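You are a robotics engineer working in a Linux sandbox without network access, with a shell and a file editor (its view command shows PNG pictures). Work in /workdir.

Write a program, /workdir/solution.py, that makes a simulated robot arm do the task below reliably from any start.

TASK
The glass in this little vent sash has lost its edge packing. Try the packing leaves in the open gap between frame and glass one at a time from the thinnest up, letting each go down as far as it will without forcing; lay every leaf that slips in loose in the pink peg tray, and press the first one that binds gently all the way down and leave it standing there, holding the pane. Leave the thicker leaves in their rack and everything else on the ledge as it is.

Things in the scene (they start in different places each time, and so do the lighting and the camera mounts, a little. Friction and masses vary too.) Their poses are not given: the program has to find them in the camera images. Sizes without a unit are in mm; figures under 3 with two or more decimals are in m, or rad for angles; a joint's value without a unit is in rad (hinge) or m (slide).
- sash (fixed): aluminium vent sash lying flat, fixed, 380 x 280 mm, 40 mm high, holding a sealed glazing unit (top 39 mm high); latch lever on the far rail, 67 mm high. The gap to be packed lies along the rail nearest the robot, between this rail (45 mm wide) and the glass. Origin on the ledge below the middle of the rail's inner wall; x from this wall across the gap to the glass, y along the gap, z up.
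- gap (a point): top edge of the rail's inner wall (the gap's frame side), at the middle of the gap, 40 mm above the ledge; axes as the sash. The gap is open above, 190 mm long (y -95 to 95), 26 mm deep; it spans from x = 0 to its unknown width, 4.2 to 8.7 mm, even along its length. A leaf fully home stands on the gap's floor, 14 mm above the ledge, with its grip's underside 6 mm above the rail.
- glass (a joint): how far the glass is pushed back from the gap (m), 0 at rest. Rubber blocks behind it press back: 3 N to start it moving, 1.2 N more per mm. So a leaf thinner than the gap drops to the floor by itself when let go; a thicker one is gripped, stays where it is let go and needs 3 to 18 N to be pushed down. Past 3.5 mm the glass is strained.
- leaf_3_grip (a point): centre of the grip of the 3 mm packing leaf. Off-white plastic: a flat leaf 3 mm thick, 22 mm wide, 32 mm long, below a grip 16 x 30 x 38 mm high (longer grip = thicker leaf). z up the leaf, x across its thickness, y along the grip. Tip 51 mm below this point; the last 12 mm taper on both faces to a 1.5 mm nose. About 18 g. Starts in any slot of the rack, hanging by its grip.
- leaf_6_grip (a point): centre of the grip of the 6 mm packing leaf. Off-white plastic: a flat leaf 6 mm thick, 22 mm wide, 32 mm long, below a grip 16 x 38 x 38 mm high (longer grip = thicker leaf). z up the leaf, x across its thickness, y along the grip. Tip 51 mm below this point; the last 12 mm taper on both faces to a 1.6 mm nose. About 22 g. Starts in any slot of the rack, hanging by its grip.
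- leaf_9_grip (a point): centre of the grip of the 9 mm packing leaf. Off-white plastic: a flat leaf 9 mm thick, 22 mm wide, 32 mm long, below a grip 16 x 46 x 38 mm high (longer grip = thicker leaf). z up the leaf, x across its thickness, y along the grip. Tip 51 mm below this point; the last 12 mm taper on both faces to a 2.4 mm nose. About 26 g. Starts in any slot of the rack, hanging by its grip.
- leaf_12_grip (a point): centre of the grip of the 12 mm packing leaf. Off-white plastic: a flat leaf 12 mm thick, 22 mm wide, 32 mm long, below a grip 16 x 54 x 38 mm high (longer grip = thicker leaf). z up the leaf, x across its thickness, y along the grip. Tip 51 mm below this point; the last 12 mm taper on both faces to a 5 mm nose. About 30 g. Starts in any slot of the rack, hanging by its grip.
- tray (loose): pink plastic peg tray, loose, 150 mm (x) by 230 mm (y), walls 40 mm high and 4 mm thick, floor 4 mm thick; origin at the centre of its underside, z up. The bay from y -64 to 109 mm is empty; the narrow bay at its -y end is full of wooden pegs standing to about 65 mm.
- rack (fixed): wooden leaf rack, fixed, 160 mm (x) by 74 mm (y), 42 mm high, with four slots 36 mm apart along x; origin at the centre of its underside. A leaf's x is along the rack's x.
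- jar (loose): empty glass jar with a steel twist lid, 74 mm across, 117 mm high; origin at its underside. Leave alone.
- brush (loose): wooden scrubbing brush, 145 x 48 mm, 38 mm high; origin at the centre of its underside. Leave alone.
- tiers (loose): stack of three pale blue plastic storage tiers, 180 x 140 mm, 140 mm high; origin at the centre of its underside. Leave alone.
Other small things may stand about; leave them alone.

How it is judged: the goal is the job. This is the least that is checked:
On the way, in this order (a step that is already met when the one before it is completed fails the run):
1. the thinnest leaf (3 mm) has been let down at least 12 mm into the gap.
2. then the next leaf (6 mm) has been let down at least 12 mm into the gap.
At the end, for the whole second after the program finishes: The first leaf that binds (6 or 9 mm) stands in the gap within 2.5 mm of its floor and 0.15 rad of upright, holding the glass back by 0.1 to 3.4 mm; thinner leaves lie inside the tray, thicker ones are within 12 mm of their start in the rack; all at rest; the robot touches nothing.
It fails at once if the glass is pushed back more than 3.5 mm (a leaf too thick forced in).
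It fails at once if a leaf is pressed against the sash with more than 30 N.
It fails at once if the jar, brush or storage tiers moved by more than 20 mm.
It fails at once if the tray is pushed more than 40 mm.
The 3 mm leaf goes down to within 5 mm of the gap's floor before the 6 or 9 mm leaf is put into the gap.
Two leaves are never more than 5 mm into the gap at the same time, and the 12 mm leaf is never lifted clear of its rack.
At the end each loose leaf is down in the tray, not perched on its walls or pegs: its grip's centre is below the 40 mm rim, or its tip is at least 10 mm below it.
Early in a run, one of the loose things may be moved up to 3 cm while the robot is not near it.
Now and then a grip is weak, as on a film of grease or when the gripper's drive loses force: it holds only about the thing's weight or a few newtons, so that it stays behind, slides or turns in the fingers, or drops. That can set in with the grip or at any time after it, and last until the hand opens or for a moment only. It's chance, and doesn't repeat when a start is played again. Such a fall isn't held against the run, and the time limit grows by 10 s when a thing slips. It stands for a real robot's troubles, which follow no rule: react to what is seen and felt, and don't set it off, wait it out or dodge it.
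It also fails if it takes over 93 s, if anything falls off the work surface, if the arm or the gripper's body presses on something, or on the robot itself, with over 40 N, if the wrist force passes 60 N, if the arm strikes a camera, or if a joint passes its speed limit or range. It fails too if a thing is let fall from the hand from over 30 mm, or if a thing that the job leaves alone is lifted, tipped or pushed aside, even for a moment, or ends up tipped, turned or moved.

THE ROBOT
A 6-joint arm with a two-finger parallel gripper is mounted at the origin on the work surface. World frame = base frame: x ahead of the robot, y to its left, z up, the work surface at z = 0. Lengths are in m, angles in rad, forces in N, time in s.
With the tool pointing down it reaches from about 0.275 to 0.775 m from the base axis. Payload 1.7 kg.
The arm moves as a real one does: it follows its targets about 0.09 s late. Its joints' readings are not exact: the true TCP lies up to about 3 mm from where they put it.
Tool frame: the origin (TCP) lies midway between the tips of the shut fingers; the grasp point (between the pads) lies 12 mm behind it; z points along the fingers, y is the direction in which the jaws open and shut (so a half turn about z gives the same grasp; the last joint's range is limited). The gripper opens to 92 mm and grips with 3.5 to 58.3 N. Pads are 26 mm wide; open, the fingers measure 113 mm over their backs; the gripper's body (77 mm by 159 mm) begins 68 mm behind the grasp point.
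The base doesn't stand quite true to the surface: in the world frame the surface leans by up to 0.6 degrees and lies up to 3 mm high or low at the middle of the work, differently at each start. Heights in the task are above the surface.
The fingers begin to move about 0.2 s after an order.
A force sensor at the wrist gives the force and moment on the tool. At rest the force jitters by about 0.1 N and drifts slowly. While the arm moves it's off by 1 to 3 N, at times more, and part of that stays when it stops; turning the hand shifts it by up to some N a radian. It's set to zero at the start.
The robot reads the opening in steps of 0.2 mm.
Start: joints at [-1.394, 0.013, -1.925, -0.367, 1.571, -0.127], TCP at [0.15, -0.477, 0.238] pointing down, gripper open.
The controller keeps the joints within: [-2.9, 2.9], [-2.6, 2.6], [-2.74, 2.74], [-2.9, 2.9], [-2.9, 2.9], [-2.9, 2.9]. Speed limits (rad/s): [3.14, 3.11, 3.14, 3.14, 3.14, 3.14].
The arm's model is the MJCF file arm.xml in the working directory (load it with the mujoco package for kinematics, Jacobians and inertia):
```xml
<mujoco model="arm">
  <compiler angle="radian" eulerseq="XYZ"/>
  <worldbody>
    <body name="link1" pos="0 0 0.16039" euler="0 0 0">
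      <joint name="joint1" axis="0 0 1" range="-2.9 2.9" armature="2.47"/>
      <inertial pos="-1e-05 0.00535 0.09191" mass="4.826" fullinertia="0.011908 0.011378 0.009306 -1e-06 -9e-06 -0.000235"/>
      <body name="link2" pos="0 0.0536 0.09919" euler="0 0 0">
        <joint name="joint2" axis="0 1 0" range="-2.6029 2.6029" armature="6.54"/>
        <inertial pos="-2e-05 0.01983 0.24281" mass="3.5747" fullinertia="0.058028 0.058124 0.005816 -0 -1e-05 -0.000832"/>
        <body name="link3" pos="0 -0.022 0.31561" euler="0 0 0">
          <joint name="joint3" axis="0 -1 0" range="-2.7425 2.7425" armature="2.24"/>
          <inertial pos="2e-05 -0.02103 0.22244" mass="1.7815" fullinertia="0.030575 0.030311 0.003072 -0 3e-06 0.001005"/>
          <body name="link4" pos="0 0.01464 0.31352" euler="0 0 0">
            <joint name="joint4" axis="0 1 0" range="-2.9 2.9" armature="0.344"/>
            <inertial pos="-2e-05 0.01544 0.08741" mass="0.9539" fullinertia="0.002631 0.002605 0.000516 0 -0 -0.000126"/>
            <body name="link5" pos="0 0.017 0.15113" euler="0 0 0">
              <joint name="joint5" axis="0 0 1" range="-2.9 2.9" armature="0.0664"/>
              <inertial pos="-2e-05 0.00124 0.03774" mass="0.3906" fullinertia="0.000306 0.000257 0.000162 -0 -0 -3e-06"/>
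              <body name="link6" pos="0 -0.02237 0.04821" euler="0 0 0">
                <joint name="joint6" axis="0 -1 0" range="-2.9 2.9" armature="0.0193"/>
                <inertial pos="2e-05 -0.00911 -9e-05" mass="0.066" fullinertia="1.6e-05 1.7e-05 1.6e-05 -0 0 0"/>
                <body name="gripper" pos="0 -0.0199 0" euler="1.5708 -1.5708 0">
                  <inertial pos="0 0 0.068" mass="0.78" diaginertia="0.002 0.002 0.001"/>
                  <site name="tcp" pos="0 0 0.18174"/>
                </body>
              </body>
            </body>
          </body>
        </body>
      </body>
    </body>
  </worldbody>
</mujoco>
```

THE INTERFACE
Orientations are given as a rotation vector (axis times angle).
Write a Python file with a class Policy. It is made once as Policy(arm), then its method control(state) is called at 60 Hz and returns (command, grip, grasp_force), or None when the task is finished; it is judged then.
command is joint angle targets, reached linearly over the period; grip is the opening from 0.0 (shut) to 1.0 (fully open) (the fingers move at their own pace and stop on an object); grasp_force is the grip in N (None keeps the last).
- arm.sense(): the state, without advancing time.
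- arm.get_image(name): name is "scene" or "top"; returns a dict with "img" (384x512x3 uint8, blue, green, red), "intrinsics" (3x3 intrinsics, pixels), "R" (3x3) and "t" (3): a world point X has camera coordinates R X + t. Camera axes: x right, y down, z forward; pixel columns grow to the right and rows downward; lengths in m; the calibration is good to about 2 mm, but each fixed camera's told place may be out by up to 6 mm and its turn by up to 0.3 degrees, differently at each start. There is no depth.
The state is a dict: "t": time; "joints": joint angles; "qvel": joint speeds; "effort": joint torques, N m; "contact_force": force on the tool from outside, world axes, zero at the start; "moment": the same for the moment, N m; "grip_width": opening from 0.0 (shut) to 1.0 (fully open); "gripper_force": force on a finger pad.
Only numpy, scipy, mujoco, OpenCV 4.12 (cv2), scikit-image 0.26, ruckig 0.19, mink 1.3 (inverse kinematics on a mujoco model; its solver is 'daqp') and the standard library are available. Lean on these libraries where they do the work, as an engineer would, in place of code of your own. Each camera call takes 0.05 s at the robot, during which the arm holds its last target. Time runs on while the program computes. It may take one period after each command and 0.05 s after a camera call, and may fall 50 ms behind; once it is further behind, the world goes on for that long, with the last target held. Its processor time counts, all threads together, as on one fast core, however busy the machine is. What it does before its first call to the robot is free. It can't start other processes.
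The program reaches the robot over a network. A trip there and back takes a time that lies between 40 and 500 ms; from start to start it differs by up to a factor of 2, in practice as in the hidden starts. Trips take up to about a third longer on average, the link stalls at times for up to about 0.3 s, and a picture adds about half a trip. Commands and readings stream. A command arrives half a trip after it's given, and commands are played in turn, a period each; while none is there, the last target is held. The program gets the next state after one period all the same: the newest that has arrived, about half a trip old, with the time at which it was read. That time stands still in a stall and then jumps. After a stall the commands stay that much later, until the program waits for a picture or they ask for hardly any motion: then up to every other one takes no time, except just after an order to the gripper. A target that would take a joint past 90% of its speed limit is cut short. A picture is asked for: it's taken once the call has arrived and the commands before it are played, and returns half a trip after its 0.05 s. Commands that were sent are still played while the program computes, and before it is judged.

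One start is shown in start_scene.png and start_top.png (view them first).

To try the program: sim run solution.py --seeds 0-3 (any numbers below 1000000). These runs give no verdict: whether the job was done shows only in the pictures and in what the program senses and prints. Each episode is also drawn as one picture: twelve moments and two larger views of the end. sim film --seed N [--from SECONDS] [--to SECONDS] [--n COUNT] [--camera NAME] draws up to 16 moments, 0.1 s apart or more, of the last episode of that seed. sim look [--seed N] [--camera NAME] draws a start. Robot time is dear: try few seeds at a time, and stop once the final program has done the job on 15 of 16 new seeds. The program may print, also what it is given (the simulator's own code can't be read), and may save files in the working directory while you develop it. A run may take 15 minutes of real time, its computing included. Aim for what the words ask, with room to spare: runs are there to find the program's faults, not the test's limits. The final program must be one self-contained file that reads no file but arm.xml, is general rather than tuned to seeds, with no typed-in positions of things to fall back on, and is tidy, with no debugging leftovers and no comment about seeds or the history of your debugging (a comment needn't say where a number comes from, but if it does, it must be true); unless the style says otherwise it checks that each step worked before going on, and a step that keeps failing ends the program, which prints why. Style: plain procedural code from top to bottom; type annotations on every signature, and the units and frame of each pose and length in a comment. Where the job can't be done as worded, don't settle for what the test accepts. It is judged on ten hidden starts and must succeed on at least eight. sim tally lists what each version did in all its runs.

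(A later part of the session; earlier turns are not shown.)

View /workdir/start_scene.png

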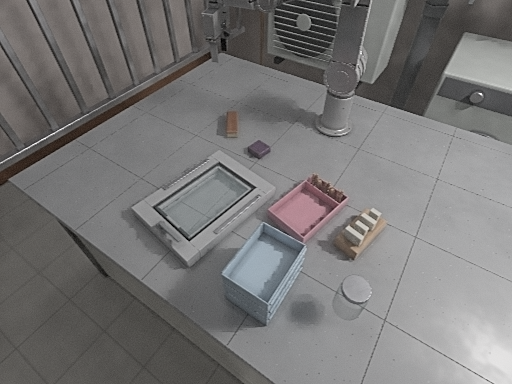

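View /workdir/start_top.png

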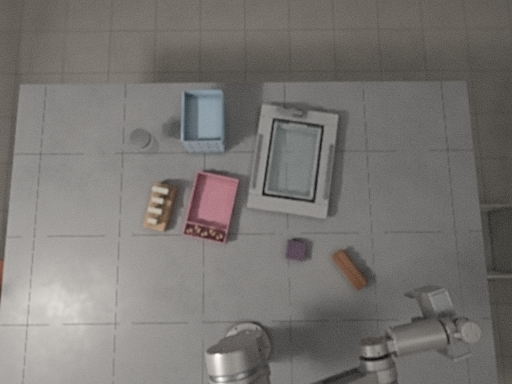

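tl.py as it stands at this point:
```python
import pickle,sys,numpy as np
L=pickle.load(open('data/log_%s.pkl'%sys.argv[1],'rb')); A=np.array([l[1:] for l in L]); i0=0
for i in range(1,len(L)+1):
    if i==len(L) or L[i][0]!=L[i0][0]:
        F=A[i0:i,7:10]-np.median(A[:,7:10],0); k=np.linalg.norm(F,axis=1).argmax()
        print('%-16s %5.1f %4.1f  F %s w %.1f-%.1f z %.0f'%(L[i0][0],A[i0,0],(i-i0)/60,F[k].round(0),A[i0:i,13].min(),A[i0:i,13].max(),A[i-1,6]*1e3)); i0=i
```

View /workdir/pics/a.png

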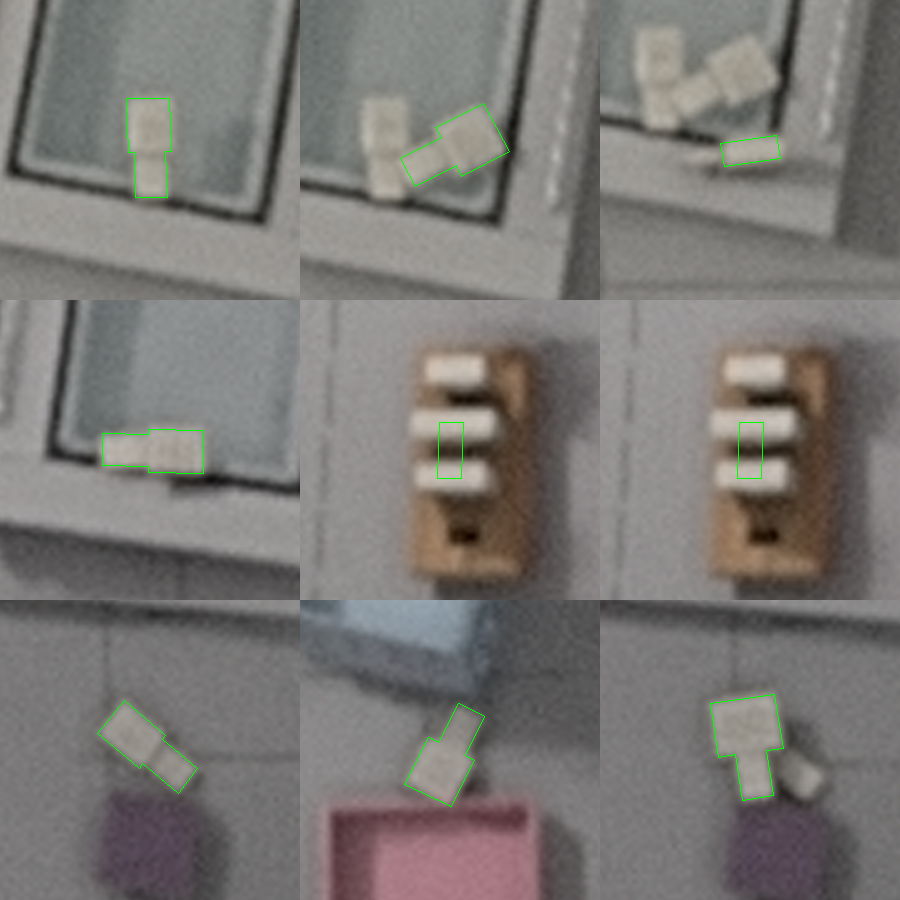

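```bash
cd /workdir; cat > dev.py <<'E'

import pickle,time,os,json
_P=Policy
_tv=take_view
VIEWS=[]
def take_view(arm,camera,frames,error):
    v=_tv(arm,camera,frames,error); VIEWS.append((camera,{k:v[k] for k in('img','R','t','intrinsics')})); return v
def claim():
    for i,s in enumerate(json.load(open('/workdir/scen.json'))):
        try: os.close(os.open('/workdir/claims/%d'%i,os.O_CREAT|os.O_EXCL)); return s
        except FileExistsError: pass
    return {}
class Policy(_P):
    def __init__(s,arm):
        s.sc=claim(); s.n=0; s.on=0
        if 'turn' in s.sc:
            def tfr(robot,site,leaf):
                a=s.sc['turn'] if leaf in s.sc['leaves'] else 0
                robot.opening, robot.grip_force = GRIP_THICKNESS + 0.009, FIRM_GRIP
                yield from move(robot, hand_at(site.rack, site.slots[leaf], 0, GRIP_TOPS + 0.022,0,a)); yield from settle(robot)
                yield from move_to_height(robot, site.rack[2] + 0.011, 0.1); yield from set_jaws(robot, 0.0)
                yield from move_to_height(robot, CARRY_HEIGHT, 0.15)
            globals()['take_from_rack']=tfr
        super().__init__(arm); s.log=[]; s.id=int(np.random.default_rng().integers(1e7,1e8)); print('log',s.id,s.sc)
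    def control(s,st):
        try: c=super().control(st)
        except Exception:
            import traceback; print(traceback.format_exc()); c=None
        r=s.robot; g=s.steps; names=[]; leaf=None
        while g is not None and g.gi_frame is not None:
            names.append(g.gi_code.co_name); leaf=g.gi_frame.f_locals.get('leaf',leaf); g=g.gi_yieldfrom
        if c is not None and 'in' in s.sc and leaf==s.sc['leaf'] and all(n in names for n in s.sc['in']):
            s.n+=1
            if s.n==s.sc['tick']: s.on=s.sc.get('len',40); s.w=st['grip_width']+s.sc.get('open',.002)/.092; print('INJECT',st['t'])
        if s.on>0 and c is not None:
            s.on-=1
            if c[1]==0: c=(c[0],s.w,c[2])
            elif s.sc.get('len',0)>100: s.on=0
        names=[n for n in names if n not in('tick','step_to','pause','move_to_height')]
        r.kinematics.update(r.joints); cmd=r.kinematics.data.site('tcp').xpos.copy()
        s.log.append(('/'.join(n[:7] for n in names[-2:]),st['t'],*cmd,*tcp(r),*st['contact_force'],*st['moment'],st['grip_width']*92,st['gripper_force']))
        if c is None or len(s.log)%600==0:
            pickle.dump(s.log,open('/workdir/data/log_%d.pkl'%s.id,'wb')); pickle.dump(VIEWS,open('/workdir/data/views_%d.pkl'%s.id,'wb'))
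        return c
E
cat > go.sh <<'E'
#!/bin/bash
cd /workdir; rm -rf claims; mkdir claims; echo "${2:-[]}" > scen.json; cat solution.py dev.py > exp.py; sim run exp.py --seeds $1 | tee out.txt | grep -v printed:
E
chmod +x go.sh; ./go.sh 20-23 '[{"leaf":3,"in":["seat_leaf","carry"],"tick":22},{"leaf":6,"in":["seat_leaf","carry"],"tick":75},{"leaf":3,"in":["lay_in_tray","carry"],"tick":30},{"turn":0.3,"leaves":[3,6,9]}]'
```

```text
seed 20: stopped at 93.01 s: out of time (93.01 s, 1.52 s of it while the program computed)
  peaks (forces smoothed over 0.04 s; joint_speed as a share of its limit): {'wrist_N': 22.25, 'joint_speed': 0.73}
    log 40523583 {'leaf': 6, 'in': ['seat_leaf', 'carry'], 'tick': 75}
    25.1 s: 3 mm leaf: loose
    area 1411.9062365115083
    INJECT 37.9667
    39.8 s: lost the 6 mm leaf over the rail; found it: flat
    74.6 s: pressed to 0.1 mm over the floor against 0.0 N
    74.6 s: 6 mm leaf: loose
    area 1456.8407293150149
seed 21: ran (92.38 s, 1.61 s of it while the program computed)
  peaks (forces smoothed over 0.04 s; joint_speed as a share of its limit): {'wrist_N': 18.85, 'joint_speed': 0.79}
    log 85787586 {'leaf': 3, 'in': ['seat_leaf', 'carry'], 'tick': 22}
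    INJECT 16.9667
    18.1 s: lost the 3 mm leaf on the way; found it: flat
    48.2 s: 3 mm leaf: loose
    area 848.5268518192145
    67.7 s: 6 mm leaf: loose
    area 1730.3844843526433
    90.5 s: pressed to -0.2 mm over the floor against 6.1 N
    90.5 s: 9 mm leaf: binds
    done: the 9 mm leaf holds the pane
seed 22: ran (79.99 s, 1.96 s of it while the program computed)
  peaks (forces smoothed over 0.04 s; joint_speed as a share of its limit): {'wrist_N': 32.05, 'joint_speed': 0.68}
    log 91976615 {'leaf': 3, 'in': ['lay_in_tray', 'carry'], 'tick': 30}
    25.7 s: 3 mm leaf: loose
    INJECT 27.5333
    28.9 s: lost the 3 mm leaf on the way; found it: gap
    area 1149.8885125743545
    53.1 s: 6 mm leaf: loose
    area 1337.3380725431846
    78.1 s: pressed to -0.1 mm over the floor against 8.1 N
    78.1 s: 9 mm leaf: binds
    done: the 9 mm leaf holds the pane
seed 23: ran (36.66 s, 0.97 s of it while the program computed)
  peaks (forces smoothed over 0.04 s; joint_speed as a share of its limit): {'wrist_N': 33.18, 'joint_speed': 0.78}
    log 67738375 {'turn': 0.3, 'leaves': [3, 6, 9]}
    24.2 s: 3 mm leaf: loose
    area 86.78062599502383
    stopped: the 3 mm leaf cannot be found
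seed 20 drawn, picture: /workdir/pics/film_39_20.png
seed 21 drawn, picture: /workdir/pics/film_39_21.png
seed 22 drawn, picture: /workdir/pics/film_39_22.png
seed 23 drawn, picture: /workdir/pics/film_39_23.png
4 run
```

```bash
cd /workdir; python3 tl.py 40523583 | sed -n '1,200p'; python3 tl.py 67738375 | tail -32
```

View /workdir/pics/film_39_23.png

```text
touch_b/move       0.0  1.8  F [ 1.  4. -2.] w 27.9-92.1 z 58
survey/touch_b     3.0  1.4  F [-9.  3. 11.] w 16.6-27.9 z 26
touch_b/move       4.4  0.9  F [-10.   3.  10.] w 0.4-16.6 z 53
feel/settle        5.4  0.2  F [ 1. -1. -0.] w 0.4-0.4 z 52
touch_b/feel       5.6  1.5  F [-3.  2.  5.] w 0.4-0.4 z 43
touch_b/move       7.1  2.8  F [-14.   7.  19.] w 0.4-27.9 z 32
survey/touch_b     9.8  1.3  F [-11.  -2.   9.] w 19.0-27.9 z 28
touch_b/move      11.2  0.8  F [-10.  -3.  10.] w 0.4-19.0 z 55
feel/settle       12.0  0.2  F [ 2. -0.  1.] w 0.4-0.4 z 54
touch_b/feel      12.2  2.0  F [-3. -2.  5.] w 0.4-0.4 z 42
touch_b/move      14.1  0.6  F [-11.  -7.  16.] w 0.4-0.4 z 98
take_fr/move      14.7  0.6  F [ 3. -1. -2.] w 0.4-24.9 z 103
take_fr/settle    15.3  0.2  F [2. 0. 0.] w 24.9-25.1 z 101
take_fr/move      15.6  0.7  F [1. 1. 2.] w 25.1-25.1 z 55
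take_fr/set_jaw   16.3  0.4  F [ 1. -0. -1.] w 15.9-25.1 z 49
take_fr/move      16.7  0.9  F [ 3. -0.  1.] w 15.9-15.9 z 149
take_fr/settle    17.7  0.1  F [2. 1. 2.] w 15.9-15.9 z 157
carry/move        17.8  1.5  F [ 3.  4. -1.] w 15.9-15.9 z 155
seat_le/move      19.3  0.8  F [2. 0. 2.] w 15.9-15.9 z 96
seat_le/settle    20.1  0.2  F [ 0.  0. -2.] w 15.9-15.9 z 89
seat_le/move      20.2  0.5  F [ 1. -0. -1.] w 15.9-15.9 z 84
seat_le/settle    20.7  0.1  F [-2.  0.  9.] w 15.9-16.1 z 81
seat_le/move      20.9  0.3  F [-2.  1.  9.] w 15.9-16.1 z 81
let_dow/move      21.2  0.3  F [-0.  2. -1.] w 15.9-15.9 z 90
let_dow/settle    21.5  0.3  F [ 0.  2. -1.] w 15.9-15.9 z 90
try_lea/let_dow   21.8  3.3  F [-3.  2.  5.] w 15.9-15.9 z 55
lift_fr/move      25.1  0.8  F [-5.  3.  9.] w 15.9-16.6 z 87
lift_fr/settle    25.9  0.2  F [ 1.  1. -0.] w 15.9-16.1 z 96
carry/move        26.1  1.8  F [3. 2. 0.] w 15.9-15.9 z 154
lay_in_/move      28.3  1.4  F [ 2. -0.  2.] w 15.9-15.9 z 45
lay_in_/set_jaw   29.7  0.5  F [-1. -0. 11.] w 15.9-25.5 z 41
lay_in_/move      30.1  0.3  F [0. 0. 0.] w 25.7-26.0 z 41
deal_wi/lay_in_   30.4  1.3  F [0. 2. 0.] w 26.0-81.1 z 25
check_t/move      31.7  1.6  F [-1. -1. -4.] w 81.6-87.9 z 110
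take_fr/move      33.3  0.4  F [1. 2. 0.] w 71.6-87.9 z 107
take_fr/settle    33.9  0.4  F [ 2.  0. -0.] w 27.5-65.4 z 101
take_fr/move      34.3  0.7  F [2. 0. 1.] w 25.1-25.1 z 64
take_fr/set_jaw   35.0  0.5  F [ 0. -1. -1.] w 15.9-25.1 z 49
take_fr/move      35.5  0.9  F [3. 1. 0.] w 15.9-15.9 z 128
take_fr/settle    36.5  0.2  F [ 0. -1. -1.] w 15.9-15.9 z 157
carry/move        36.7  1.5  F [ 4.  1. -4.] w 15.9-15.9 z 155
seat_le/move      38.2  0.8  F [1. 1. 1.] w 10.5-17.9 z 97
seat_le/settle    39.0  0.2  F [ 1. -0. -2.] w 0.4-6.3 z 90
seat_le/move      39.2  0.5  F [0. 1. 0.] w 0.4-0.4 z 84
seat_le/settle    39.7  0.1  F [ 0.  1. -0.] w 0.4-0.4 z 79
look_fo/move      39.8  1.8  F [-5. -2. -1.] w 0.4-0.4 z 237
pick_up/move      41.6  2.0  F [-9. -0.  2.] w 0.4-56.1 z 85
feel/settle       44.2  0.3  F [-7. -4. -2.] w 56.1-56.1 z 62
pick_up/feel      44.4  2.6  F [-7. -3.  3.] w 56.1-56.1 z 43
pick_up/set_jaw   47.1  0.4  F [-10.  -1.   9.] w 37.7-56.1 z 43
carry/move        47.5  2.2  F [-7. -4. -1.] w 37.7-37.7 z 155
put_on_/move      49.7  1.0  F [ 1.  1. -1.] w 37.7-38.0 z 55
put_on_/settle    50.7  0.2  F [-1.  1.  2.] w 38.0-38.0 z 43
put_on_/set_jaw   50.9  0.5  F [ 1.  1. -0.] w 38.0-57.6 z 45
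turn_up/move      51.4  3.8  F [ -2. -14.  -5.] w 57.6-57.8 z 57
turn_up/set_jaw   55.2  0.4  F [ -1. -13.  -5.] w 37.5-57.8 z 53
turn_up/move      55.6  3.0  F [  0. -14.  -7.] w 37.5-37.5 z 110
feel/settle       58.6  0.2  F [-3. -6.  3.] w 37.5-37.5 z 102
turn_up/feel      58.8  2.3  F [-3. -5.  6.] w 37.5-37.5 z 92
turn_up/move      61.1  1.3  F [-3. -5.  8.] w 37.5-37.5 z 77
feel/settle       62.5  0.1  F [-2. -6.  3.] w 37.5-37.5 z 74
turn_up/feel      62.6  1.3  F [-5. -6.  4.] w 37.5-37.5 z 74
turn_up/move      64.0  0.7  F [-6. -6.  5.] w 37.5-37.5 z 92
let_dow/move      64.6  0.6  F [-4. -6.  4.] w 37.5-37.5 z 103
let_dow/settle    65.2  0.6  F [-2. -6.  5.] w 37.5-37.5 z 100
try_lea/let_dow   65.7  2.2  F [-4. -6.  5.] w 37.5-37.5 z 73
let_go/set_jaw    68.0  0.5  F [-5. -6.  6.] w 37.5-53.0 z 71
let_go/move       68.5  2.2  F [-3. -6.  4.] w 53.2-53.4 z 113
press_h/set_jaw   70.7  0.7  F [ 1.  1. -0.] w 0.4-53.4 z 113
try_lea/press_h   71.3  2.8  F [-1. -0.  4.] w 0.4-0.4 z 87
press_h/move      74.2  0.4  F [-1. -1.  8.] w 0.4-0.4 z 101
take_fr/set_jaw   74.6  0.6  F [2. 0. 0.] w 0.4-45.6 z 112
take_fr/move      75.3  1.1  F [2. 1. 1.] w 45.8-46.0 z 71
take_fr/set_jaw   76.3  0.5  F [ 1. -0. -1.] w 15.9-46.0 z 60
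lift_fr/move      76.8  0.7  F [ 3.  1. -4.] w 15.9-16.4 z 91
lift_fr/settle    77.5  0.2  F [-0.  0. -1.] w 15.9-16.1 z 96
carry/move        77.7  1.6  F [ 0. -3. -3.] w 15.9-15.9 z 155
lay_in_/move      79.7  1.4  F [ 1.  1. 11.] w 15.9-16.1 z 46
lay_in_/set_jaw   81.1  0.5  F [-2. -0. 11.] w 15.9-25.7 z 42
lay_in_/move      81.5  0.3  F [-1.  0. -1.] w 25.7-26.0 z 40
deal_wi/lay_in_   81.9  1.0  F [-1.  1. -1.] w 26.0-64.8 z 28
feel/settle        5.1  0.2  F [0. 0. 1.] w 0.4-0.4 z 52
touch_b/feel       5.3  1.2  F [-4.  1.  7.] w 0.4-0.4 z 45
touch_b/move       6.5  2.7  F [-13.   5.  17.] w 0.4-27.9 z 66
survey/touch_b     9.2  1.4  F [-10.  -3.  10.] w 17.2-27.9 z 28
touch_b/move      10.6  0.8  F [-10.  -4.  10.] w 0.4-17.2 z 55
feel/settle       11.5  0.2  F [ 2.  1. -0.] w 0.4-0.4 z 54
touch_b/feel      11.6  1.8  F [-3. -1.  4.] w 0.4-0.4 z 44
touch_b/move      13.5  0.6  F [-19. -12.  27.] w 0.4-0.4 z 76
tfr/move          14.1  0.8  F [-2. -2. -1.] w 0.4-25.1 z 106
tfr/settle        14.8  0.6  F [ 2. -1.  1.] w 25.1-25.1 z 104
tfr/move          15.4  0.7  F [-1.  1.  2.] w 25.1-25.1 z 59
tfr/set_jaw       16.1  0.4  F [ 1. -0. -1.] w 15.9-25.1 z 53
tfr/move          16.6  0.9  F [-0.  0. -2.] w 15.9-15.9 z 150
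carry/move        17.5  1.4  F [ 1. -4.  0.] w 15.9-15.9 z 156
seat_le/move      18.9  0.8  F [ 1.  1. -2.] w 15.9-15.9 z 97
seat_le/settle    19.7  0.1  F [-0. -0. -2.] w 15.9-15.9 z 91
seat_le/move      19.8  0.5  F [-0. -0.  5.] w 15.9-15.9 z 86
seat_le/settle    20.3  0.1  F [-2. -1. 10.] w 15.9-16.1 z 84
seat_le/move      20.4  0.3  F [-2. -1. 10.] w 15.9-16.1 z 84
let_dow/move      20.8  0.3  F [ 0. -0. -1.] w 15.9-15.9 z 93
let_dow/settle    21.1  0.3  F [-0. -1. -1.] w 15.9-15.9 z 93
try_lea/let_dow   21.3  2.8  F [-2. -0.  4.] w 15.9-15.9 z 58
lift_fr/move      24.2  0.8  F [-2.  0.  6.] w 15.9-16.8 z 92
lift_fr/settle    25.0  0.2  F [ 0. -1.  0.] w 15.9-15.9 z 98
carry/move        25.1  1.8  F [-1.  5. -1.] w 15.9-15.9 z 155
lay_in_/move      27.3  1.4  F [-1.  0. 10.] w 15.9-15.9 z 47
lay_in_/set_jaw   28.7  0.4  F [-1. -0.  9.] w 15.9-25.5 z 44
lay_in_/move      29.1  0.3  F [-1.  2.  0.] w 25.7-26.0 z 42
deal_wi/lay_in_   29.4  1.3  F [-0.  2.  4.] w 26.0-87.0 z 28
check_t/move      30.7  1.5  F [ 1.  4. -1.] w 87.5-87.9 z 111
look_fo/move      32.2  2.5  F [-2.  4. -3.] w 87.9-87.9 z 237
                  34.8  0.0  F [-0.  3.  0.] w 87.9-87.9 z 237
```

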